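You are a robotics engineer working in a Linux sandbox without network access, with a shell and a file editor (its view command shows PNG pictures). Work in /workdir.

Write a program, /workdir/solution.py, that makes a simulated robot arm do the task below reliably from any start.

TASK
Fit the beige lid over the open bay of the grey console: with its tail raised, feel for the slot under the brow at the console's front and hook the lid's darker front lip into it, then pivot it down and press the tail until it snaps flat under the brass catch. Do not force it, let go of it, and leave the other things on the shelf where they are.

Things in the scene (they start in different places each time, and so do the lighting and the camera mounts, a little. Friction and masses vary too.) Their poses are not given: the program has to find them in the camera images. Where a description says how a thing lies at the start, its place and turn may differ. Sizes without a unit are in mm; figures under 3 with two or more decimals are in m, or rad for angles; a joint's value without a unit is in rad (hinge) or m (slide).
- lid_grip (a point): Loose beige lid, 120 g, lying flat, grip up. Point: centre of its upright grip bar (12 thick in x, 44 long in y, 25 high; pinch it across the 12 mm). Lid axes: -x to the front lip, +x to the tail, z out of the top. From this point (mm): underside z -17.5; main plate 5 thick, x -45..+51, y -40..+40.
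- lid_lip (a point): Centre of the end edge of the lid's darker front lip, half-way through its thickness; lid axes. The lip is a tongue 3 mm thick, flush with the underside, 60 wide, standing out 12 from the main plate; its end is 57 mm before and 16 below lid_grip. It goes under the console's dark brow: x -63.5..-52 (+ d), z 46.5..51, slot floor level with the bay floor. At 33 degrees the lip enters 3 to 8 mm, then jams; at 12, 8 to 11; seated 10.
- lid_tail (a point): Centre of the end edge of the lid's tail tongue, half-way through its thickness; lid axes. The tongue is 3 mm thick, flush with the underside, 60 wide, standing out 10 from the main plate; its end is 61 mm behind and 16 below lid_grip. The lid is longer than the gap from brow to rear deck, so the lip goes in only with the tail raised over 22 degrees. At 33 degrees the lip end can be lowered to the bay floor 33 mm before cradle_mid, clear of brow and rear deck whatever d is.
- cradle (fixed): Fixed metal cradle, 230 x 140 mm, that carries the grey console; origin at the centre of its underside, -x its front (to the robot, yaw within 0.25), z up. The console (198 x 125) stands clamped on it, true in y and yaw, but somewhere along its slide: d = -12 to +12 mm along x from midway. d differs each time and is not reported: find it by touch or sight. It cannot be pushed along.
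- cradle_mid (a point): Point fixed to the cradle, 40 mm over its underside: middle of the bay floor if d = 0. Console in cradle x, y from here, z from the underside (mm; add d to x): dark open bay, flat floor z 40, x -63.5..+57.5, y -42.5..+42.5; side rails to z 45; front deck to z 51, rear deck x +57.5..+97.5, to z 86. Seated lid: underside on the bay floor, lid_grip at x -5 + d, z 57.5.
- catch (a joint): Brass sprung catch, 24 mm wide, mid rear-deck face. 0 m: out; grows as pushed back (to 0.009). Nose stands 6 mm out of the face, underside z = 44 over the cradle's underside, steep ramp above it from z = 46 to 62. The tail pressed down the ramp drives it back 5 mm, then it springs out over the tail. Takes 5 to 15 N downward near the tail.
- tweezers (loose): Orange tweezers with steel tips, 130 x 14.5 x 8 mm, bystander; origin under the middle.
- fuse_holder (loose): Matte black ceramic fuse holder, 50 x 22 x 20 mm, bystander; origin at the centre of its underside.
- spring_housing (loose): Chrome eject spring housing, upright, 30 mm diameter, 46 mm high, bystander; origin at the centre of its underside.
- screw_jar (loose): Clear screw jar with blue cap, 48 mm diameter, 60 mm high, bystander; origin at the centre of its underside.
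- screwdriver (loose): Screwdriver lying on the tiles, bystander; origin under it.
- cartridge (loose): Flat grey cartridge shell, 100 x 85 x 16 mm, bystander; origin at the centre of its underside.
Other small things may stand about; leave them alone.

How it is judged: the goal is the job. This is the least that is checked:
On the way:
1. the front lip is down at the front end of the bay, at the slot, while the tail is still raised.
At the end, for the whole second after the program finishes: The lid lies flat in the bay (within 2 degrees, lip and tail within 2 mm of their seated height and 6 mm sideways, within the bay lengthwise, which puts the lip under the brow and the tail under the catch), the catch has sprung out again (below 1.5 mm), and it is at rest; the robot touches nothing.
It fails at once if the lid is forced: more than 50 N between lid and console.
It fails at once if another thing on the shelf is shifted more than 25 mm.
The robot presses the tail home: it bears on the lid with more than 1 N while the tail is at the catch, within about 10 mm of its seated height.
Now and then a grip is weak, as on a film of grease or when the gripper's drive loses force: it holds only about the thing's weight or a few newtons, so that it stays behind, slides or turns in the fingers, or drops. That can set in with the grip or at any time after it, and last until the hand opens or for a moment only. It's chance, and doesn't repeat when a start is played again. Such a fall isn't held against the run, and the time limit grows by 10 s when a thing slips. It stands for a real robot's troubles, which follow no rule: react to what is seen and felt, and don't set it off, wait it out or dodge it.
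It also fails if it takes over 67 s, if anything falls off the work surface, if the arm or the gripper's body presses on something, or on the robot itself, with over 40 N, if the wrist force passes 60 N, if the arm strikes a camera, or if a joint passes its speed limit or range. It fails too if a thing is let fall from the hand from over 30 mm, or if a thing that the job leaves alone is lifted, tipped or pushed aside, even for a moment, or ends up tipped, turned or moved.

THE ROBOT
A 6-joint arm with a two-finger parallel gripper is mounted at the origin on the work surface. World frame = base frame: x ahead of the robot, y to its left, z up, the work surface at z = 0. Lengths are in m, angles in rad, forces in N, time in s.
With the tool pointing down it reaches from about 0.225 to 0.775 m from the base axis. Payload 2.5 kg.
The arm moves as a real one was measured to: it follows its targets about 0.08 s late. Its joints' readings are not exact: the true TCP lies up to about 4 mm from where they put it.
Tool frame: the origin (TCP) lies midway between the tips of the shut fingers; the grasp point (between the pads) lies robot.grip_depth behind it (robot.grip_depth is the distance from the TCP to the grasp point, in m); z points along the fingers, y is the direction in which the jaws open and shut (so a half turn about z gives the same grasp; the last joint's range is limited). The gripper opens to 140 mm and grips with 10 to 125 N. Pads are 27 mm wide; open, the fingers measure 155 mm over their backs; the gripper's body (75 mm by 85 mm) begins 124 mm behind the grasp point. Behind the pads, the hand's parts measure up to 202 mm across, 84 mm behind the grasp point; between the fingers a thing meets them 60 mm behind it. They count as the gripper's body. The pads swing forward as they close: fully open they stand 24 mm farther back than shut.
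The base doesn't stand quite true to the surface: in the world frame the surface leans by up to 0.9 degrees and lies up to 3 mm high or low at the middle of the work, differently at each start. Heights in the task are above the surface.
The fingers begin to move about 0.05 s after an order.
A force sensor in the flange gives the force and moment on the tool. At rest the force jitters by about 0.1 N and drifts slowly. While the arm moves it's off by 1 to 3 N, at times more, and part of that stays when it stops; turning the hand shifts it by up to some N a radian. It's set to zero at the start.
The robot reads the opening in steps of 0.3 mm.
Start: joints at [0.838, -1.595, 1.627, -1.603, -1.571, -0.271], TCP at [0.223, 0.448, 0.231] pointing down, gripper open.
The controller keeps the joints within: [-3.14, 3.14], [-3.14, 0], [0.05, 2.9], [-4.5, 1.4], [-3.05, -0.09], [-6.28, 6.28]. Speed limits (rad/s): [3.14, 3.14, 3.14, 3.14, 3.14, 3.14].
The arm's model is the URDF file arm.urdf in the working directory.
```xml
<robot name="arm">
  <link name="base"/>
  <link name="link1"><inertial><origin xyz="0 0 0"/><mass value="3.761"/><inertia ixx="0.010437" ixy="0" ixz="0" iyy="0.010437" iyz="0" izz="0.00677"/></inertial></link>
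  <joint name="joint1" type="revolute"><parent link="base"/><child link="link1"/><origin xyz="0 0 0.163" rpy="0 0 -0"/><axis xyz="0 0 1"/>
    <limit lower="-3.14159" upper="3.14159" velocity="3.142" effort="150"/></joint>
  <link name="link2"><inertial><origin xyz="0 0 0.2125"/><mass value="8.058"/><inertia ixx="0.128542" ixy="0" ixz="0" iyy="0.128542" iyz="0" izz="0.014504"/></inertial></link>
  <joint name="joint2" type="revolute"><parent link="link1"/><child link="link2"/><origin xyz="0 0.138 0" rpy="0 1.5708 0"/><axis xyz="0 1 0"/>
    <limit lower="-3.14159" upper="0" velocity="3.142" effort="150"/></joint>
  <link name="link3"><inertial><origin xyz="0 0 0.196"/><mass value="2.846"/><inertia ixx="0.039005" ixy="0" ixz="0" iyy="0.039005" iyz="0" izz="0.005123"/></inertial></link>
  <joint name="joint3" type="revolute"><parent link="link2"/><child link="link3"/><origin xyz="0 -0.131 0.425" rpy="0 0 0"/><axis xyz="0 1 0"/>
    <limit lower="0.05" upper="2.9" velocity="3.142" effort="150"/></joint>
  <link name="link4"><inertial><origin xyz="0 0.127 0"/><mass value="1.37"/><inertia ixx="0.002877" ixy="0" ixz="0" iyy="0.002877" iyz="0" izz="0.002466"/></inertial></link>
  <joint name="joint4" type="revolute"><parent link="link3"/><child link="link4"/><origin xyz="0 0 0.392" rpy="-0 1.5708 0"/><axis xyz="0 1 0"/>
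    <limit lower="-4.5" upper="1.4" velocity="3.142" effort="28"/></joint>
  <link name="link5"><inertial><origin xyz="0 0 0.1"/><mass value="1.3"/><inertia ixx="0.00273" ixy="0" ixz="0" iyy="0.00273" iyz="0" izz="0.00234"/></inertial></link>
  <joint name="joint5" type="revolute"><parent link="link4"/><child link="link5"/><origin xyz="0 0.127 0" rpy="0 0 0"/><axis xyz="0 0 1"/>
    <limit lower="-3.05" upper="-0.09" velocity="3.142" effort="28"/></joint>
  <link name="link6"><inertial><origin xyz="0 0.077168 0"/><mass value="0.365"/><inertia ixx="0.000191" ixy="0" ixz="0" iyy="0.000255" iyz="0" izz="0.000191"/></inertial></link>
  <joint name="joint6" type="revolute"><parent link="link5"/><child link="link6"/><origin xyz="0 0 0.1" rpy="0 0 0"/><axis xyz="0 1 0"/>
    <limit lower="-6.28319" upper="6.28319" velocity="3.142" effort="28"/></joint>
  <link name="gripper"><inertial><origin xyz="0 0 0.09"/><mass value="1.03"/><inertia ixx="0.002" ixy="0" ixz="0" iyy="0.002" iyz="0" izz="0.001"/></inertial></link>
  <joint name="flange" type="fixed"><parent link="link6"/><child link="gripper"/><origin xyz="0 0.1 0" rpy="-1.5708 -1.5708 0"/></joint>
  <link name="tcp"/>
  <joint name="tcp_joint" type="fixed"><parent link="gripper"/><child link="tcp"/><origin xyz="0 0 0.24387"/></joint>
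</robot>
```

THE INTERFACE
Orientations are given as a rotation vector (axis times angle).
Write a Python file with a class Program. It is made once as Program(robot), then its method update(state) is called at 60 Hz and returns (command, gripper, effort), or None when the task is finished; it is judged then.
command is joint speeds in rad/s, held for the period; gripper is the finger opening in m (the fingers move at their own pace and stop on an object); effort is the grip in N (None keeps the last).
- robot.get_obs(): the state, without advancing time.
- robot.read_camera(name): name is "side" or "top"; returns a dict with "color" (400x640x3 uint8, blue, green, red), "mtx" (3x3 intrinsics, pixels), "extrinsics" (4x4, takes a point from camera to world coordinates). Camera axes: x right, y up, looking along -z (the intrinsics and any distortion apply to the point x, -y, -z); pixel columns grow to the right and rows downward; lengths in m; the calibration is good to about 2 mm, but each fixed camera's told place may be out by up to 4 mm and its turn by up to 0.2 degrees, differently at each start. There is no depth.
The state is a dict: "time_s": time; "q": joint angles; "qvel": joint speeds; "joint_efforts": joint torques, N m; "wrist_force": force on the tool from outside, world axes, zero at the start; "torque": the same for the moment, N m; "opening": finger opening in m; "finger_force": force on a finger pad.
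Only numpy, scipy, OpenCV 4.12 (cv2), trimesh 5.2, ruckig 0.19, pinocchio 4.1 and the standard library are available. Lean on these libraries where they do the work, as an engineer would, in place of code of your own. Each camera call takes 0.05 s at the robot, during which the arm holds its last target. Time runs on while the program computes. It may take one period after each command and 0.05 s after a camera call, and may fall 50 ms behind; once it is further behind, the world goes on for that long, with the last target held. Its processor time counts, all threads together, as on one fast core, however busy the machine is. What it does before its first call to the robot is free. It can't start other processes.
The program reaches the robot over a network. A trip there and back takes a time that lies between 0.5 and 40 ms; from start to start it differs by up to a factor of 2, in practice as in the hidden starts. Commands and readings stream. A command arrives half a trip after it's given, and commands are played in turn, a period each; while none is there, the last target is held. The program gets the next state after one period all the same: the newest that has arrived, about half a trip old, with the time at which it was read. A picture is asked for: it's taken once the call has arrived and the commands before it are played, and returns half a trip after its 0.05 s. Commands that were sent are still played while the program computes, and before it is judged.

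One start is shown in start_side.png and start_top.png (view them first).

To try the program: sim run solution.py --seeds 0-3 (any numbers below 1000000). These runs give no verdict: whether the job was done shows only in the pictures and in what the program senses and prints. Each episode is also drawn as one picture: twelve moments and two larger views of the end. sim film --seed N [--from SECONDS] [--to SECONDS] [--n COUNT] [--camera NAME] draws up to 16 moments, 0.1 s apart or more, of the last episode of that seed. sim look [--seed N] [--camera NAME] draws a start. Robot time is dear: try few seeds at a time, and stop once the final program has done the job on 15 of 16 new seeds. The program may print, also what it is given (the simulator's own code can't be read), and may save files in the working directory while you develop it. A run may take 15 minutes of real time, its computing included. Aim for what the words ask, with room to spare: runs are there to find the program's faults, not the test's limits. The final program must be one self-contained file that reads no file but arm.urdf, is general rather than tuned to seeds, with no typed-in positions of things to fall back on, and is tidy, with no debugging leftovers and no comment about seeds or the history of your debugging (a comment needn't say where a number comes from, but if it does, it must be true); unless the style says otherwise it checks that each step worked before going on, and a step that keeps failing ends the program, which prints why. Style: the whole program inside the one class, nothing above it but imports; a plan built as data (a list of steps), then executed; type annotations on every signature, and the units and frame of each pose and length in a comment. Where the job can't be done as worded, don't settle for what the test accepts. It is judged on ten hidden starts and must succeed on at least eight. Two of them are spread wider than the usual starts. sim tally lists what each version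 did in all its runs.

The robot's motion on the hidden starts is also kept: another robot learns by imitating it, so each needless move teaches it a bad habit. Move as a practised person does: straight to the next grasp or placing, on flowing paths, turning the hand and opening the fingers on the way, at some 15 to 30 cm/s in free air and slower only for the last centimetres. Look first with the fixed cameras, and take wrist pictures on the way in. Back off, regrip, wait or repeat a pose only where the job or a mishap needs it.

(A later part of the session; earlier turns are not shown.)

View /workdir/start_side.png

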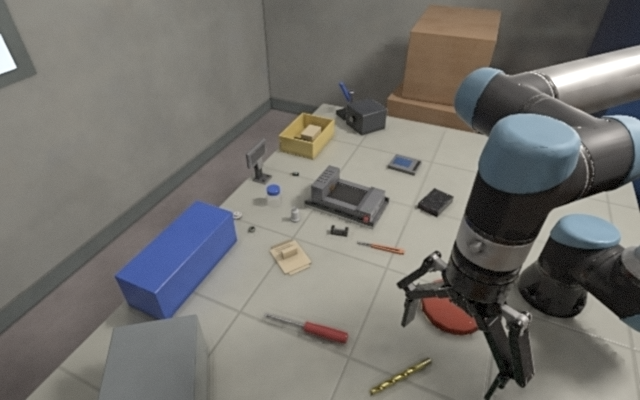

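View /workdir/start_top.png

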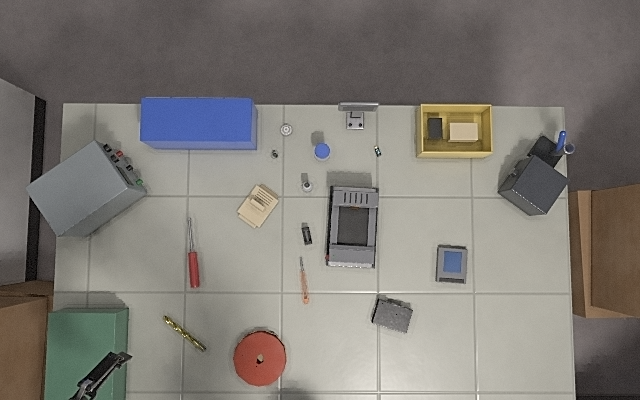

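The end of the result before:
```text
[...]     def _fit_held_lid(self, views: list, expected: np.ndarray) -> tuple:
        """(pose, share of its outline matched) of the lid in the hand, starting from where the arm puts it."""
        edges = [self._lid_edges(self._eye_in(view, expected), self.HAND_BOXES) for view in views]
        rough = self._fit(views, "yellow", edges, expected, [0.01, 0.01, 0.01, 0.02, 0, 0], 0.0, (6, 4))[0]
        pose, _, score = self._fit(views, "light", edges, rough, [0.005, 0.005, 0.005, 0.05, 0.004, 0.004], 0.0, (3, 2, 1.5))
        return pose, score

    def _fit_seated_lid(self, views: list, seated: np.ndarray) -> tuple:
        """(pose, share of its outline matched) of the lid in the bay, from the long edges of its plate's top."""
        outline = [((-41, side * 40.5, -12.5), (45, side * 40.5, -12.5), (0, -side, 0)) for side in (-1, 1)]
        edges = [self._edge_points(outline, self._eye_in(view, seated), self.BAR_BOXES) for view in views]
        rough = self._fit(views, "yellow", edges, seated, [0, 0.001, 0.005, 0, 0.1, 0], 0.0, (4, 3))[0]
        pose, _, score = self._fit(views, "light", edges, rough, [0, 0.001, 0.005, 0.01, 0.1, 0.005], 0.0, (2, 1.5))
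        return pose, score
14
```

```bash
cd /workdir; python3 - <<'E'
s=open('solution.py').read()
def between(a,b,new):
    global s
    i=s.index(a); j=s.index(b,i) if b else len(s); s=s[:i]+new+s[j:]
def rep(a,b):
    global s
    assert a in s,a
    s=s.replace(a,b)
between("    # Solids that can hide","    def __init__",'''    # The parts.
    FLOOR_HEIGHT = 0.040  # m, bay floor over the work surface
    BROW = -0.052  # m, console x of the brow's free edge
    SEAT = np.array([-0.005, 0.0, 0.0175])  # m, console frame: lid_grip of the seated lid
    GRIP_HEIGHT = 0.0175  # m, lid_grip over the lid's underside
    PLATE_TOP = -0.0125  # m, lid z of the plate's top
    LIP = np.array([-0.057, 0.0, -0.0175])  # m, lid frame: lower edge of the lip's end
    TAIL = np.array([0.061, 0.0, -0.0175])  # m, lid frame: lower edge of the tail's end

    # The fitting.
    TILT = np.radians(33)  # rad, tail raised for hooking
    HOOKED_TILT = np.radians(19)  # rad, a lid in the bay lies flatter than this only with its lip in the slot
    RAMP_TILT = np.radians(12)  # rad, below this the tail is at the catch's ramp
    PRESS_TILT = np.radians(-1.5)  # rad, a little past flat so that the load goes to the tail
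    CARRY_HEIGHT = 0.150  # m, world z of lid_grip that keeps the tilted lid over the rear deck
    HOVER = np.array([-0.034, 0.0, 0.022])  # m, console frame: the lip while the held lid is looked at
    LANDING = -0.043  # m, console x at which the lip meets the floor
    LIP_FEED = 0.0055  # m along console -x that the lip goes further into the slot between TILT and RAMP_TILT
    LIP_PLAY = 0.013  # m along console y that a centred lip travels until it feels the rail
    SEATED_WITHIN = 0.0013  # m along console z, the pressed tail over the floor that the lip felt
    PUSH_SPOT = 0.028  # m, console x at which shut fingers fit between bar and rear deck

    # The hand.
    OPENING = 0.044  # m, fingers round the bar
    BAR_READING = (0.006, 0.017)  # m, range of the opening read with the bar pinched
    EASING = 0.002  # m of extra opening that lets the lid swivel between the pads
    TIP_GAP = 0.0024  # m along lid z, between the fingertips and the plate while the bar is held
    GRIP_FORCE = 60.0  # N
    LIGHT_FORCE = 3.0  # N, keeps the lip in touch with floor and slot
    TOUCH_FORCE = 4.0  # N, counts as contact
    JAM_FORCE = 6.5  # N, counts as a stop that will not give
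    RAMP_FORCE = 12.0  # N, beyond this the pivoting hand yields upwards
    PRESS_FORCE = 20.0  # N, more than the stiffest catch takes
    FORCE_LIMIT = 32.0  # N, a step is broken off beyond this
    GIVE = 0.0004  # m/s per N with which the hand yields to a force error

    # The pictures. Boxes are solids that can hide an edge, rows of (x0, x1, y0, y1, z0, z1) in m.
    SEARCH_AREA = (0.25, 0.90, -0.55, 0.55)  # m, world x0, x1, y0, y1: the surface in front of the robot
    CONSOLE_BOXES = np.array([[-100.5, -52, -62.5, 62.5, -30, 11], [57.5, 97.5, -62.5, 62.5, -30, 46],  # console frame
                              [-52, 57.5, 42.5, 62.5, -30, 5], [-52, 57.5, -62.5, -42.5, -30, 5]]) / 1000
    BAR_BOXES = np.array([[-8, 8, -25, 25, -12.5, 15]]) / 1000  # lid frame, with a margin
    HAND_BOXES = np.array([[-18, 18, -15, 15, -12, 55], [-40, 40, -19, 19, 55, 85],  # lid frame, roughly, holding it
                           [-66, 66, -20, 20, 85, 140], [-45, 45, -42, 42, 130, 400]]) / 1000

''')
rep('''    def update(self, state: dict) -> Optional[tuple]:
''','''    def update(self, state: dict) -> Optional[tuple]:
        """The next (joint speeds in rad/s, opening in m, effort in N), or None when the program has ended."""
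''')
between("    def _reach(self)","    def _lip_in_bay",'''    def _reach(self) -> Motion:
        """Flies to the bar with the fingers either side of it, and goes on until their tips feel the plate."""
        lid = self._moved(self.lid, self.offset)  # world pose, as the arm's readings put it
        self.hand = self._handier_grip(lid, self._turn(lid, self.console))
        self.hand[2, 3] = self.PLATE_TOP
        goal, up = lid @ self.hand, lid[:3, 2]  # world TCP pose with the tips on the plate; world direction
        self.opening = self.OPENING
        # m over the plate where the creeping starts: above the bar for a dropped lid, which is less surely placed
        margin = 0.010 if self.lid is self.free_spot else 0.032
        yield from self._approach(goal, up, margin)
        yield from self._feel(-up, margin + 0.022, 0.02)
        height = up @ (self._tcp(self.state["q"])[:3, 3] - goal[:3, 3])  # m along lid z, felt less seen
        self._require(height < 0.014, "a fingertip has met something above the plate")
        self.offset = self.offset + height * up
        self.hand[2, 3] = self.PLATE_TOP + self.TIP_GAP

    def _grasp(self) -> Motion:
        """Eases the fingertips off the plate and pinches the bar, giving way if the lid cannot slide to the middle."""
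        lid = self._moved(self.lid, self.offset)  # world pose, as the arm's readings put it
        yield from self._glide(lid @ self.hand, 0.1)
        for _ in range(round(3.0 / self.PERIOD)):
            push = (self.state["wrist_force"] - self.zero) @ lid[:3, 0]  # N along lid x
            if abs(push) > self.JAM_FORCE:
                lid = self._moved(lid, np.sign(push) * 0.008 * self.PERIOD * lid[:3, 0])  # 8 mm/s along lid x
            else:
                self.opening = max(0.0, self.opening - 0.1 * self.PERIOD)  # 0.1 m/s
            yield self._command(lid @ self.hand)
            if self.opening == 0:
                break
        yield from self._hold(0.12)
        self._require(self.state["opening"] < self.BAR_READING[1], "the fingers do not close on the bar")
        self._require_firm()
        self.bay = self._moved(self.console, self.offset)
        if self._lip_in_bay():  # a straight lift would catch the lip on the brow
            self.plan[self.plan.index(self._carry)] = self._back_out

    def _carry(self) -> Motion:
        """Lifts the lid and brings it over the bay, turning it and raising its tail on the way."""
        self.lip, self.tilt = self.HOVER.copy(), self.TILT
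        start, goal = self._tcp(self.joints), self._hand_at(self.lip, self.tilt)  # world TCP poses
        height = max(self.CARRY_HEIGHT + self.hand[2, 3], start[2, 3] + 0.07)  # m, world z of the TCP
        for command in self._travel([[*start[:2, 3], height], [*goal[:2, 3], height]], goal, (0.15, 0.92)):
            yield command
            self._require_held()
            if self._tcp(self.joints)[2, 3] < start[2, 3] + 0.008:  # within 8 mm it can be gripped anew on the spot
                self._require_firm()

    def _sight(self) -> Motion:
        """Sees the held lid against the console, which cancels the errors of cameras, arm and grip alike."""
        yield from self._hold(0.12)
        views = self._take_views()
        self._require_held()
        expected = self._moved(self._held_lid(self.joints), -self.offset)  # world pose, as the cameras should see it
        seen, score = self._fit_held_lid(views, expected)
        slip = np.linalg.inv(expected) @ seen  # pose in the lid frame
        if score < 0.4 or slip[2, 3] < -0.012 or abs(slip[2, 1]) > 0.09:
            raise self.LidAskew("the lid has slid or turned in the fingers")
        if slip[2, 3] < -0.004:  # m along lid z: the bar has slid a little towards the fingertips
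            self.hand[2, 3] -= slip[2, 3]
        self.bay = self._moved(self.console, self._held_lid(self.joints)[:3, 3] - seen[:3, 3])
        self.lip, self.centred = self._lip_at(self.joints), False
        self._require_firm()

    def _land(self) -> Motion:
        """Lowers the lip onto the bay floor, just short of the brow."""
        up = self.bay[:3, 2]  # world direction
        goal = self._hand_at([self.LANDING, 0, 0.004], self.tilt)  # world TCP pose, the lip 4 mm over the floor
        self.zero = np.array(self.state["wrist_force"])
        yield from self._checked(self._travel([goal[:3, 3] + 0.008 * up], goal, end_speed=0.013), self._require_firm)
        yield from self._checked(self._feel(-up, 0.011, 0.013), self._require_firm)
        touched = self._lip_at(self.state["q"])  # m, console frame
        self.lip, self.floor = self._lip_at(self.joints), touched[2]
        yield from self._steer(touched, self.tilt, 0.07)

    def _hook(self) -> Motion:
        """Slides the lip along the floor until it jams in the slot under the brow."""
        while self._force()[0] < self.JAM_FORCE:
            self._require_firm()
            self._require(self.lip[0] > self.BROW - 0.014, "the slot was not felt")
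            velocity = np.array([-0.014, 0, self.GIVE * (self._force()[2] - self.LIGHT_FORCE)])  # m/s, console axes
            self.lip = self.lip + self.PERIOD * velocity
            yield self._command(self._hand_at(self.lip, self.tilt))
        yield from self._steer([self._lip_at(self.state["q"])[0], *self.lip[1:]], self.tilt, 0.07)
        self._require(self.lip[0] < self.BROW - 0.001, "the lip stopped short of the slot")

    def _pivot(self) -> Motion:
        """Turns the lid down about its lip, feeding the lip on into the slot, and drives the tail down the ramp."""
        for share in self._ease(np.linspace(0, 1, round(2.2 / self.PERIOD))):
            tilt = self.TILT + share * (self.PRESS_TILT - self.TILT)
            force = self._force()
            most = self.TOUCH_FORCE if tilt > self.RAMP_TILT else self.RAMP_FORCE
            wanted = np.clip(force, [self.LIGHT_FORCE, -self.LIGHT_FORCE, self.TOUCH_FORCE],
                             [self.LIGHT_FORCE, self.LIGHT_FORCE, most])  # N, console axes
            self.lip = self.lip + self.PERIOD * self.GIVE * np.array([2, 1, 1]) * (force - wanted)
            if tilt > self.RAMP_TILT:
                self.lip[0] -= self.LIP_FEED * (self.tilt - tilt) / (self.TILT - self.RAMP_TILT)
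            self.tilt = tilt
            yield self._command(self._hand_at(self.lip, self.tilt))
            self._require_firm()
            if tilt > 0.6 * self.RAMP_TILT and not self.centred:  # too early for the catch to resist this much
                self._require(force[2] < self.RAMP_FORCE + 1.0, "the lid is riding on a side rail")

    def _press(self) -> Motion:
        """Presses the tail to the floor, then eases the grip under the load so that the lid beds down flat."""
        yield from self._checked(self._bear_down(0.15), self._require_firm)
        lid = np.linalg.inv(self.bay) @ self._held_lid(self.state["q"])  # pose in the console frame
        height = self._apply(lid, self.TAIL)[2] - self.floor  # m along console z
        if height < self.SEATED_WITHIN:
            self.opening = self.state["opening"] + self.EASING
            yield from self._bear_down(0.3)
        yield from self._unload()
        self._require(height < self.SEATED_WITHIN, f"the tail stands {1000 * height:.1f} mm above the floor")

    def _let_go(self) -> Motion:
        """Opens the fingers if they hold the bar, and draws them 60 mm back along the tool's z."""
        if self.state["opening"] > self.BAR_READING[0]:
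            self.opening = self.OPENING
            yield from self._hold(0.1)
        start = self._tcp(self.joints)  # world TCP pose
        yield from self._travel([], self._moved(start, -0.06 * start[:3, 2]))

    def _inspect(self) -> Motion:
        """Checks in the pictures that the lid has stayed down, flat in the bay."""
        yield from self._hold(self.PERIOD)
        seated = self._moved(self.console, self.console[:3, :3] @ self.SEAT)  # world pose of a seated lid
        seen, score = self._fit_seated_lid(self._take_views(), seated)
        error = np.linalg.inv(seated) @ seen  # pose in the seated lid's frame
        flat = abs(error[2, 3]) < 0.004 and abs(error[2, 0]) < 0.07
        self._require(score > 0.3 and flat, "the lid is not seen flat in the bay")

    # ---------------------------------------------------------------- recovery steps

    def _loosen(self) -> Motion:
        """Opens the fingers and sinks back to where the lid was gripped, ready to grip again."""
        self.opening = self.OPENING
        yield from self._glide(self._moved(self.lid, self.offset) @ self.hand, 0.35)

    def _look_below(self) -> Motion:
        """Finds a lid that is still about where it was gripped, by the side camera, which sees under the hand."""
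        self.opening = self.OPENING
        yield from self._hold(0.15)
        side = self._take_views()[1]
        edges = self._lid_edges(self._eye_in(side, self.lid), self.BAR_BOXES)
        seen, _, score = self._fit([side], "yellow", [edges], self.lid, [0.01, 0.01, 0, 0, 0, 0.2], 0.0, (5, 3, 1.5))
        change = np.linalg.inv(self.lid) @ seen  # pose in the lid's former frame
        near = np.linalg.norm(change[:3, 3]) < 0.015 and abs(change[1, 0]) < 0.25
        self._require(score > 0.6 and near, "the lid is no longer where it was gripped")
        self.lid = seen

    def _stand_clear(self) -> Motion:
        """Lets go and draws the hand up and towards the base, out of both cameras' sight of the work."""
        self.opening = self.OPENING
        yield from self._hold(0.15)
        start = self._tcp(self.joints)  # world TCP pose
        heading = np.arctan2(start[1, 3], start[0, 3])
        goal = self._pose([0.30 * np.cos(heading), 0.30 * np.sin(heading), 0.24], [np.pi, 0, 0])  # world TCP pose
        goal[:3, :3] = pin.exp3(np.array([0, 0, self._turn(goal, start)])) @ goal[:3, :3]
        lift = np.clip(0.2 - start[2, 3], 0.01, 0.13)  # m back along the tool's z
        yield from self._travel([start[:3, 3] - lift * start[:3, 2]], goal, (0.2, 1.0))
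        yield from self._hold(0.1)

    def _put_down(self) -> Motion:
        """Sets a badly held lid down where it lay at the start, to grip it anew."""
        self.lid = self.free_spot
        goal, up = self._moved(self.lid, self.offset) @ self.hand, self.lid[:3, 2]  # world TCP pose and direction
        yield from self._checked(self._approach(goal, up, 0.028), self._require_held)
        yield from self._checked(self._feel(-up, 0.04, 0.02), self._require_held)

    def _lay_in(self) -> Motion:
        """Guides a weakly held lid into the slot and down onto the catch's ramp, where it can be let go."""
        self.lip = self._lip_at(self.joints)
        stations = [(self.LANDING, self.TILT, 0.6), (self.BROW - 0.003, self.TILT, 0.5),
                    (self.BROW - 0.004 - self.LIP_FEED, 0.8 * self.RAMP_TILT, 1.5)]  # lip's console x (m), tilt, time
        for x, tilt, duration in stations:
            if self.lip[0] > x + 0.001 or self.tilt > tilt:
                steering = self._steer([min(x, self.lip[0]), 0, 0.0005], min(tilt, self.tilt), duration)
                yield from self._checked(steering, self._require_held)

    def _look_in_bay(self) -> Motion:
        """Checks from where the hand is that the lid lies hooked."""
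        yield from self._hold(0.1)
        self.lid, score = self._fit_slotted_lid(self._take_views())
        self._require(score > 0.5 and self._is_hooked(), "the lid is not seen hooked in the bay")

    def _back_out(self) -> Motion:
        """Raises the tail, drawing the lip out of the slot as it goes, and lifts the lid clear of the bay."""
        lid = self._held_lid(self.joints)  # world pose
        hinge, back = self._moved(lid, lid[:3, :3] @ self.LIP), self.bay[:3, 0]  # world pose of the lip; direction
        hand = self._moved(self.hand, -self.LIP)  # TCP pose in the lip's frame
        rise = max(self.TILT - np.arcsin(lid[2, 0]), 0.0)  # rad
        for angle in rise * self._ease(np.linspace(0, 1, round(3.0 * rise / self.PERIOD))):
            force = self.state["wrist_force"] - self.zero  # N, world axes
            excess = force - np.clip(force, -self.LIGHT_FORCE, self.LIGHT_FORCE)
            hinge = self._moved(hinge, self.PERIOD * self.GIVE * excess)
            drawn = self._moved(hinge, 0.016 * angle * back)  # 16 mm along console x for each rad
            yield self._command(drawn @ self._pose([0, 0, 0], [0, -angle, 0]) @ hand)
            self._require_held()
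        draw = self.HOVER[0] - self._lip_at(self.joints)[0]  # m along console x
        clear = self._tcp(self.joints)[:3, 3] + draw * back + [0, 0, 0.002]  # m, world: the TCP with the lip out
        self.lip, self.tilt = self.HOVER.copy(), self.TILT
        lifting = self._travel([clear], self._hand_at(self.lip, self.tilt), (0.5, 1.0))
        yield from self._checked(lifting, self._require_held)

    def _centre(self) -> Motion:
        """Finds the middle of the bay by touching a side rail with the edge of the lip."""
        landed = self.lip * [1, 0, 1]  # m, console frame
        yield from self._steer(landed + [0, 0.004, 0.002], self.tilt, 0.3)
        yield from self._checked(self._feel(self.bay[:3, 1], 0.018, 0.012), self._require_firm)
        self.bay = self._moved(self.bay, (self._lip_at(self.state["q"])[1] - self.LIP_PLAY) * self.bay[:3, 1])
        self.lip, self.centred = self._lip_at(self.joints), True
        yield from self._steer(landed, self.tilt, 0.6)

    def _push_tail(self) -> Motion:
        """Presses a hooked lid home with the shut fingertips on the plate between the bar and the tail."""
        self.bay = self._moved(self.console, self.offset)
        spot = [self.PUSH_SPOT - self.SEAT[0], 0, self.PLATE_TOP]  # m, lid frame
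        height = self._apply(np.linalg.inv(self.console) @ self.lid, spot)[2]  # m, console z
        goal = self.bay @ self._moved(self._handier_grip(self.bay, 0.0), [self.PUSH_SPOT, 0, height])  # world TCP pose
        self.opening = 0.0
        yield from self._approach(goal, self.bay[:3, 2], 0.010)
        yield from self._feel(-self.bay[:3, 2], 0.035, 0.018)
        yield from self._bear_down(0.4)
        yield from self._unload()

''')
rep('''        lid = np.linalg.inv(self.console) @ self.lid
''','''        lid = np.linalg.inv(self.console) @ self.lid  # pose in the console frame
''')
rep("[self.BROW, 0, 0])\n        return bool","[self.BROW, 0, 0])  # m, console axes\n        return bool")
rep('''    def _lip_at(self, joints: np.ndarray)''','''    def _held_lid(self, joints: np.ndarray) -> np.ndarray:
        """World pose of the held lid at these joint angles (rad)."""
        return self._tcp(joints) @ np.linalg.inv(self.hand)

    def _lip_at(self, joints: np.ndarray)''')
rep("@ self._tcp(joints) @ np.linalg.inv(self.hand), self.LIP)","@ self._held_lid(joints), self.LIP)")
rep("        pose = np.eye(4)\n        pose[:3, :3] = pin",'        """A pose from a position (m) and a rotation vector (rad), both in the parent frame."""\n        pose = np.eye(4)\n        pose[:3, :3] = pin')
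rep("        return np.asarray(points) @",'        """Points (m) taken from the pose\'s own frame to its parent frame."""\n        return np.asarray(points) @')
rep("        share = np.clip(share, 0, 1)\n",'        """Runs from 0 to 1 as `share` does, starting and ending gently."""\n        share = np.clip(share, 0, 1)\n')
rep("        pin.framesForwardKinematics(",'        """World TCP pose at these joint angles (rad)."""\n        pin.framesForwardKinematics(')
rep("        for _ in range(round(duration / self.PERIOD)):\n            yield self._send(np",'        """Stands still for `duration` (s)."""\n        for _ in range(round(duration / self.PERIOD)):\n            yield self._send(np')
rep('"""A short move to a TCP pose."""','"""A short move to a world TCP pose in `duration` (s)."""')
rep('"""TCP pose that puts','"""World TCP pose that puts')
rep("to a nearby TCP pose","to a nearby world TCP pose")
rep("(m, world) to a TCP pose, reached","(m, world) to a world TCP pose, reached")
rep('"""Points (m) along a polyline whose corners are rounded off."""','"""Points (m, world) along a polyline whose corners are rounded off from up to 80 mm away."""')
rep("            jacobian = pin.computeFrameJacobian(self.model, self.data, joints, self.tcp_frame, pin.LOCAL_WORLD_ALIGNED)","            jacobian = pin.computeFrameJacobian(self.model, self.data, joints, self.tcp_frame, pin.LOCAL_WORLD_ALIGNED)")
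rep("        turn_limit = 1.2 * run[-1] * (turning[1] - turning[0]) / (np.hypot(turn, np.linalg.norm(lean)) + 1e-6)\n        request.max_velocity = [float(np.clip(turn_limit, 0.03, 0.29))]\n        request.max_acceleration, request.max_jerk = [0.7], [4.0]\n",
"        turning_time = np.hypot(turn, np.linalg.norm(lean)) / 1.2 + 1e-6  # s, at 1.2 rad/s on average\n        request.max_velocity = [float(np.clip(run[-1] * (turning[1] - turning[0]) / turning_time, 0.03, 0.29))]  # m/s\n        request.max_acceleration, request.max_jerk = [0.7], [4.0]  # m/s^2, m/s^3\n")
rep('''        start = self._tcp(self.joints)[:3, 3]
        via = [goal[:3, 3] + 0.13 * up]
        if np.linalg.norm(np.cross(start - goal[:3, 3], up)) < 0.06:
''','''        start = self._tcp(self.joints)[:3, 3]  # m, world
        via = [goal[:3, 3] + 0.13 * up]  # m, world
        if np.linalg.norm(np.cross(start - goal[:3, 3], up)) < 0.06:  # already over the lid
''')
rep("        yield from self._checked(self._travel(via, self._moved(goal, margin * up), (0.0, 0.85), 0.02), self._require_gentle)",
"        travel = self._travel(via, self._moved(goal, margin * up), (0.0, 0.85), 0.02)\n        yield from self._checked(travel, self._require_gentle)")
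rep("        pose = self._tcp(self.joints)\n        for _ in range(round(4.0","        pose = self._tcp(self.joints)  # world TCP pose\n        for _ in range(round(4.0")
rep("self._force()[2]\n            pose =","self._force()[2]  # N\n            pose =")
rep("to just above where the hand really is","to 0.7 mm (world z) above where the hand really is")
rep("        shots = [self.robot",'        """The top view and the side view, in that order."""\n        shots = [self.robot')
rep("        view.update(light=light, yellow=cv2.GaussianBlur(yellow, (0, 0), 0.7) - tint[1] * soft, red=red - tint[2] * soft)\n        return view\n",
"        yellow = cv2.GaussianBlur(yellow, (0, 0), 0.7) - tint[1] * soft\n        return {**view, \"light\": light, \"yellow\": yellow, \"red\": red - tint[2] * soft}\n")
rep("        return cv2.remap(",'        """The picture\'s values at a grid of pixels (column, row)."""\n        return cv2.remap(')
rep("(start in mm, end in mm, direction of the brighter side).","(start, end, direction of the brighter side), in mm in the thing's frame.")
rep("on the brighter side (m).","on the brighter side (m, same frame).")
rep("for x in (-52, -63.5)]","for x in (-52, -63.5)]  # mm, console frame")
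rep("# mm; a bright thing","# mm, lid frame; a bright thing")
rep("            jacobian = np.column_stack([(misses(estimate + step) - miss) / 1e-3 for step in 1e-3 * np.eye(len(scale))])","            jacobian = np.column_stack([(misses(estimate + step) - miss) / 1e-3 for step in 1e-3 * np.eye(len(scale))])")
between("    def _console_guesses","    @staticmethod\n    def _beige",'''    def _console_guesses(self, views: list) -> Iterator[np.ndarray]:
        """Rough world poses of the console, likeliest first. Glare can hide the bay from one camera, so both vote."""
        cell, rail_top = 0.005, self.FLOOR_HEIGHT + 0.005  # m; m, world z
        top, side = (self._plan_view(view, np.log(cv2.blur(view["light"], (2, 2)) + 0.1), rail_top, cell)
                     for view in views)
        u, v = np.meshgrid(np.arange(-24, 25) * cell, np.arange(-19, 20) * cell)  # m, world axes, from the bay
        yaws = np.linspace(-0.45, 0.45, 11)
        contrasts = []  # high where a dark bay lies in a grey body that has lighter tiles on its unshaded side
        for yaw in yaws:
            x, y = np.cos(yaw) * u + np.sin(yaw) * v, np.cos(yaw) * v - np.sin(yaw) * u  # m, console axes
            out = np.maximum(np.abs(x) - 0.055, np.abs(y) - 0.0425)  # m outside the bay's opening
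            beside = (0.034 < out) & (np.abs(x) < 0.08) & (np.abs(y) < 0.095)
            zones = ((-0.012 < out) & (out < 0), (0 < out) & (out < 0.015), beside & (y > 0), beside & (y < 0))
            bay, rim, left, right = (np.float32(zone / zone.sum()) for zone in zones)
            outer = np.maximum(*(cv2.matchTemplate(top, tiles - rim, cv2.TM_CCORR) for tiles in (left, right)))
            contrasts.append(cv2.matchTemplate(top + side, rim - bay, cv2.TM_CCORR) * np.clip(outer, 0, 0.15))
        contrasts = np.array(contrasts)
        for _ in range(12):
            layer, row, column = np.unravel_index(contrasts.argmax(), contrasts.shape)
            contrasts[:, max(row - 2, 0):row + 3, max(column - 2, 0):column + 3] = 0
            centre = np.array(self.SEARCH_AREA[::2]) + cell * np.array([column + 24, row + 19])  # m, world x and y
            yield self._pose([*centre, self.FLOOR_HEIGHT], [0, 0, yaws[layer]])

    def _find_console(self, views: list) -> tuple:
        """World pose of the console, and the shift of each picture (pixels) that makes the two cameras agree on it."""
        best, best_score = (), 0.0
        spread = [0.02, 0.02, 0.003, 0.002, 0.002, 0.2]  # m and rad, console frame
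        for pose in self._console_guesses(views):
            for reaches in ((2.5, 2), (2, 1.5, 1.5)):
                edges = [self._console_edges(self._eye_in(view, pose), view is views[0]) for view in views]
                level = self._pose([*pose[:2, 3], self.FLOOR_HEIGHT], [0, 0, self._turn(np.eye(4), pose)])
                pose, shifts, score = self._fit(views, "light", edges, level, spread, 1.2, reaches, search=True)
            if score > best_score and np.abs(shifts).max() < 4.0:
                best, best_score = (pose, shifts), score
            if best_score > 0.76:
                break
        self._require(best_score > 0.5, "the console is not seen")
        return best

''')
rep('"""Pose, either way round,','"""World pose, either way round,')
rep("whose plate covers a patch of pixels at this world height (m).","whose plate covers a patch of pixels at this world z (m).")
rep('"""Rough lid poses, each with how far its tilt may be out (rad): flat on the surface first, then askew."""','"""Rough world poses of the lid, each with how far its tilt may be out (rad): flat ones first, then askew."""')
rep("# m, where the two cameras' lines","# m, world z where the two cameras' lines")
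rep('"""Pose of the loose lid: flat','"""World pose of the loose lid: flat')
rep("spread = [0.02, 0.02, 0.005, freedom, freedom, 0.3]","spread = [0.02, 0.02, 0.005, freedom, freedom, 0.3]  # m and rad, lid frame")
rep('"""(pose, share','"""(world pose, share')
rep("Fits a thing's edges to the views: (pose, extra shift of each picture in pixels, share of edge matched).","Fits a thing's edges to the views: (world pose, extra shift of each picture in pixels, share matched).")
between("        middle = self._apply(self.console, [[[0.025","    def _fit_held_lid",'''        middle = self._apply(self.console, [[[0.025, 0, 0.01]]])  # m, world: a point that such a lid's plate covers
        if all(self._sample(view["yellow"], self._project(view, middle))[0, 0] < 0.05 for view in views):
            return best
        outline = [((-41, side * 40.5, -13.5), (46, side * 40.5, -13.5), (0, -side, 0)) for side in (-1, 1)]  # mm, lid
        outline += [((-45, -36, -12.5), (-45, 36, -12.5), (1, 0, 0)), ((61, -26, -14.5), (61, 26, -14.5), (-1, 0, 0))]
        spread = [0.002, 0.01, 0.003, 0.05, 0.1, 0.1]  # m and rad, lid frame
        for tilt in (0.05, 0.2, 0.35):
            lip = self.console @ self._pose([self.BROW - 0.009, 0, 0], [0, -tilt, 0])  # world pose, 9 mm in the slot
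            guess = lip @ self._pose(-self.LIP, [0, 0, 0])
            edges = [self._edge_points(outline, self._eye_in(view, guess), self.BAR_BOXES) for view in views]
            pose, _, score = self._fit(views, "light", edges, guess, spread, 0.0, (4, 3, 1.5))
            if score > best[1] and self._apply(np.linalg.inv(self.console) @ pose, self.LIP)[0] < self.BROW:
                best = (pose, score)
        return best

    def _lip_likeness(self, views: list, lid: np.ndarray) -> float:
        """How much the front end at this world pose looks like the lip's: a darker tongue, and ribs behind it."""
        along, across = (-0.052, *np.arange(-0.040, -0.021, 0.003)), np.linspace(-0.022, 0.022, 12)  # m, lid x and y
        points = self._apply(lid, [[[x, y, self.PLATE_TOP] for y in across] for x in along])  # m, world
        likeness = 0.0
        for view in views:
            shade = np.log(np.maximum(self._sample(view["light"], self._project(view, points)), 0.01))
            darkness = np.percentile(shade[1:], 85) - np.median(shade[0])
            likeness += darkness + 2 * np.median(np.abs(np.diff(shade[1:], axis=0)))
        return float(likeness)

''')
rep('''        pose, _, score = self._fit(views, "light", edges, rough, [0.005, 0.005, 0.005, 0.05, 0.004, 0.004], 0.0, (3, 2, 1.5))''',
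'''        spread = [0.005, 0.005, 0.005, 0.05, 0.004, 0.004]  # m and rad, lid frame: the pads fix all turns but the roll
        pose, _, score = self._fit(views, "light", edges, rough, spread, 0.0, (3, 2, 1.5))''')
rep("(45, side * 40.5, -12.5), (0, -side, 0)) for side in (-1, 1)]","(45, side * 40.5, -12.5), (0, -side, 0)) for side in (-1, 1)]  # mm, lid")
open('solution.py','w').write(s)
E
awk 'length>120{print FILENAME": "FNR}' solution.py; python3 t10.py | awk '{print $1, $(NF-4), $(NF-2), $NF}' | sort -k3 -n | tail -4;  python3 t10.py | grep -v ' 2.  \] \[' ; python3 t12.py | cut -c1-60; python3 t6.py | grep drops
```

```text
42 0.61 0.18 0.09
4 0.90 0.20 0.09
29 0.67 9.13 0.12
53 0.69 99.00 0.16
22 [ 0.634 -0.164  0.04 ] [ 0.1 -0.  -0.1  0.5] [0.9 2. ] [0.669 0.104 0.016] [0.98 1.  ] margin 0.82 stress 0.08 t 0.10
29 [ 0.611 -0.157  0.041] [-0.   0.3 -0.3 -0.3] [0.81 4.  ] [0.545 0.26  0.014] [0.97 1.  ] margin 0.67 stress 9.13 t 0.12
43 [ 0.625 -0.327  0.042] [-0.6 -0.3  0.7 -0.7] [0.9 2. ] [0.472 0.235 0.018] [0.96 1.  ] margin 0.77 stress 0.09 t 0.09
53 [ 0.551 -0.113  0.042] [-0.3 -0.1  0.3 -0.7] [0.83 6.  ] [0.508 0.11  0.018] [0.9 1. ] margin 0.69 stress 99.00 t 0.18
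58 [ 0.584 -0.094  0.038] [ 0.1  0.4 -0.6  1.1] [0.9 2. ] [0.573 0.172 0.017] [0.96 3.  ] margin 0.73 stress 0.12 t 0.12
1 [-0. -0. -0.  0.] [(np.float64(0.3), [0.616, -0.046, 0.039
3 [-0.  -0.   0.1 -0. ] [(np.float64(0.29), [0.614, -0.05, 0
4 [-0.  -0.   0.1 -0. ] [(np.float64(0.22), [0.559, -0.056, 
5 [-0.  -0.   0.1 -0. ] [(np.float64(0.31), [0.621, -0.051, 
12 [-0.  -0.  -0.1 -0. ] [(np.float64(0.23), [0.561, -0.049,
13 [-0.   0.1 -0.  -0. ] [(np.float64(0.21), [0.562, -0.056,
14 [-0.  -0.1  0.  -0. ] [(np.float64(0.3), [0.614, -0.046, 
16 [ 9.  -0.7  0.4 -0.1] [(np.float64(0.28), [0.613, -0.05, 
17 [ 0.   0.1 -0.1 -0. ] [(np.float64(0.3), [0.611, -0.046, 
18 [-0.  -0.1  0.   0. ] [(np.float64(0.28), [0.614, -0.05, 
19 [ 9.  -0.7  0.4 -0.1] [(np.float64(0.28), [0.615, -0.05, 
21 [ 9.1 -0.6  0.4 -0.1] [(np.float64(0.21), [0.553, -0.052,
23 [-0.  -0.1  0.  -0. ] [(np.float64(0.21), [0.564, -0.055,
25 [-0.  -0.1  0.1  0. ] [(np.float64(0.3), [0.612, -0.052, 
27 [-0.  0.  0. -0.] [(np.float64(0.3), [0.617, -0.047, 0.03
28 [-0.  -0.1  0.   0. ] [(np.float64(0.3), [0.616, -0.051, 
29 [-0.  -0.1  0.   0. ] [(np.float64(0.3), [0.608, -0.047, 
30 [-0.  -0.1 -0.  -0. ] [(np.float64(0.23), [0.564, -0.051,
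31 [ 9.  -0.7  0.4 -0.1] [(np.float64(0.29), [0.615, -0.05, 
33 [-0.  0.  0. -0.] [(np.float64(0.3), [0.621, -0.052, 0.03
34 [-0.  -0.2 -0.1 -0. ] [(np.float64(0.21), [0.561, -0.053,
36 [-0.  -0.1  0.   0. ] [(np.float64(0.31), [0.613, -0.052,
37 [-0.  -0.1 -0.   0. ] [(np.float64(0.29), [0.61, -0.051, 
39 [-0.  -0.1 -0.1 -0. ] [(np.float64(0.21), [0.56, -0.051, 
[-0.61  0.62 -0.59  0.97]
[-0.23  0.32 -0.67  0.78]
[ 0.01  0.87 -1.97  0.8 ]
[-0.93  0.53 -0.49  0.94]
[-0.12  0.15 -0.09  0.96]
[-0.43  0.79  0.07  0.87]
drops/a.pkl [-6.5 -9.2 24.4] [-1.7 -6.8  2.5] lip [-61.  -12.3   0.3] 0.02
drops/b.pkl [-5.9 -0.3 18.5] [-0.   1.4 -0.2] lip [-63.3  -0.1   2.4] 0.02
drops/c.pkl [-20.  275.5 -19.5] [  0.    0.  135.6] lip [ 20.7 235.6 -37. ] 0.02
drops/d.pkl [-31.2 279.5 -23.6] [  0.  -0. 102.] lip [-19.4 223.8 -41.1] 0.02
drops/e.pkl [-5.9 -0.5 18.7] [0.2 0.8 0.3] lip [-63.1  -0.7   2. ] 0.02
drops/f.pkl [  30.6 -145.6  -22.8] [-0.   0.  -5.8] lip [ -26.1 -139.8  -40.3] 0.02
drops/g.pkl [-145.9  383.5  -21.3] [-0.   0.  13.9] lip [-201.3  369.9  -38.8] 0.02
drops/h.pkl [  63.8 -188.9   -8.6] [  4.2 -10.3  47.2] lip [  28.2 -227.8  -36.5] 0.15
```

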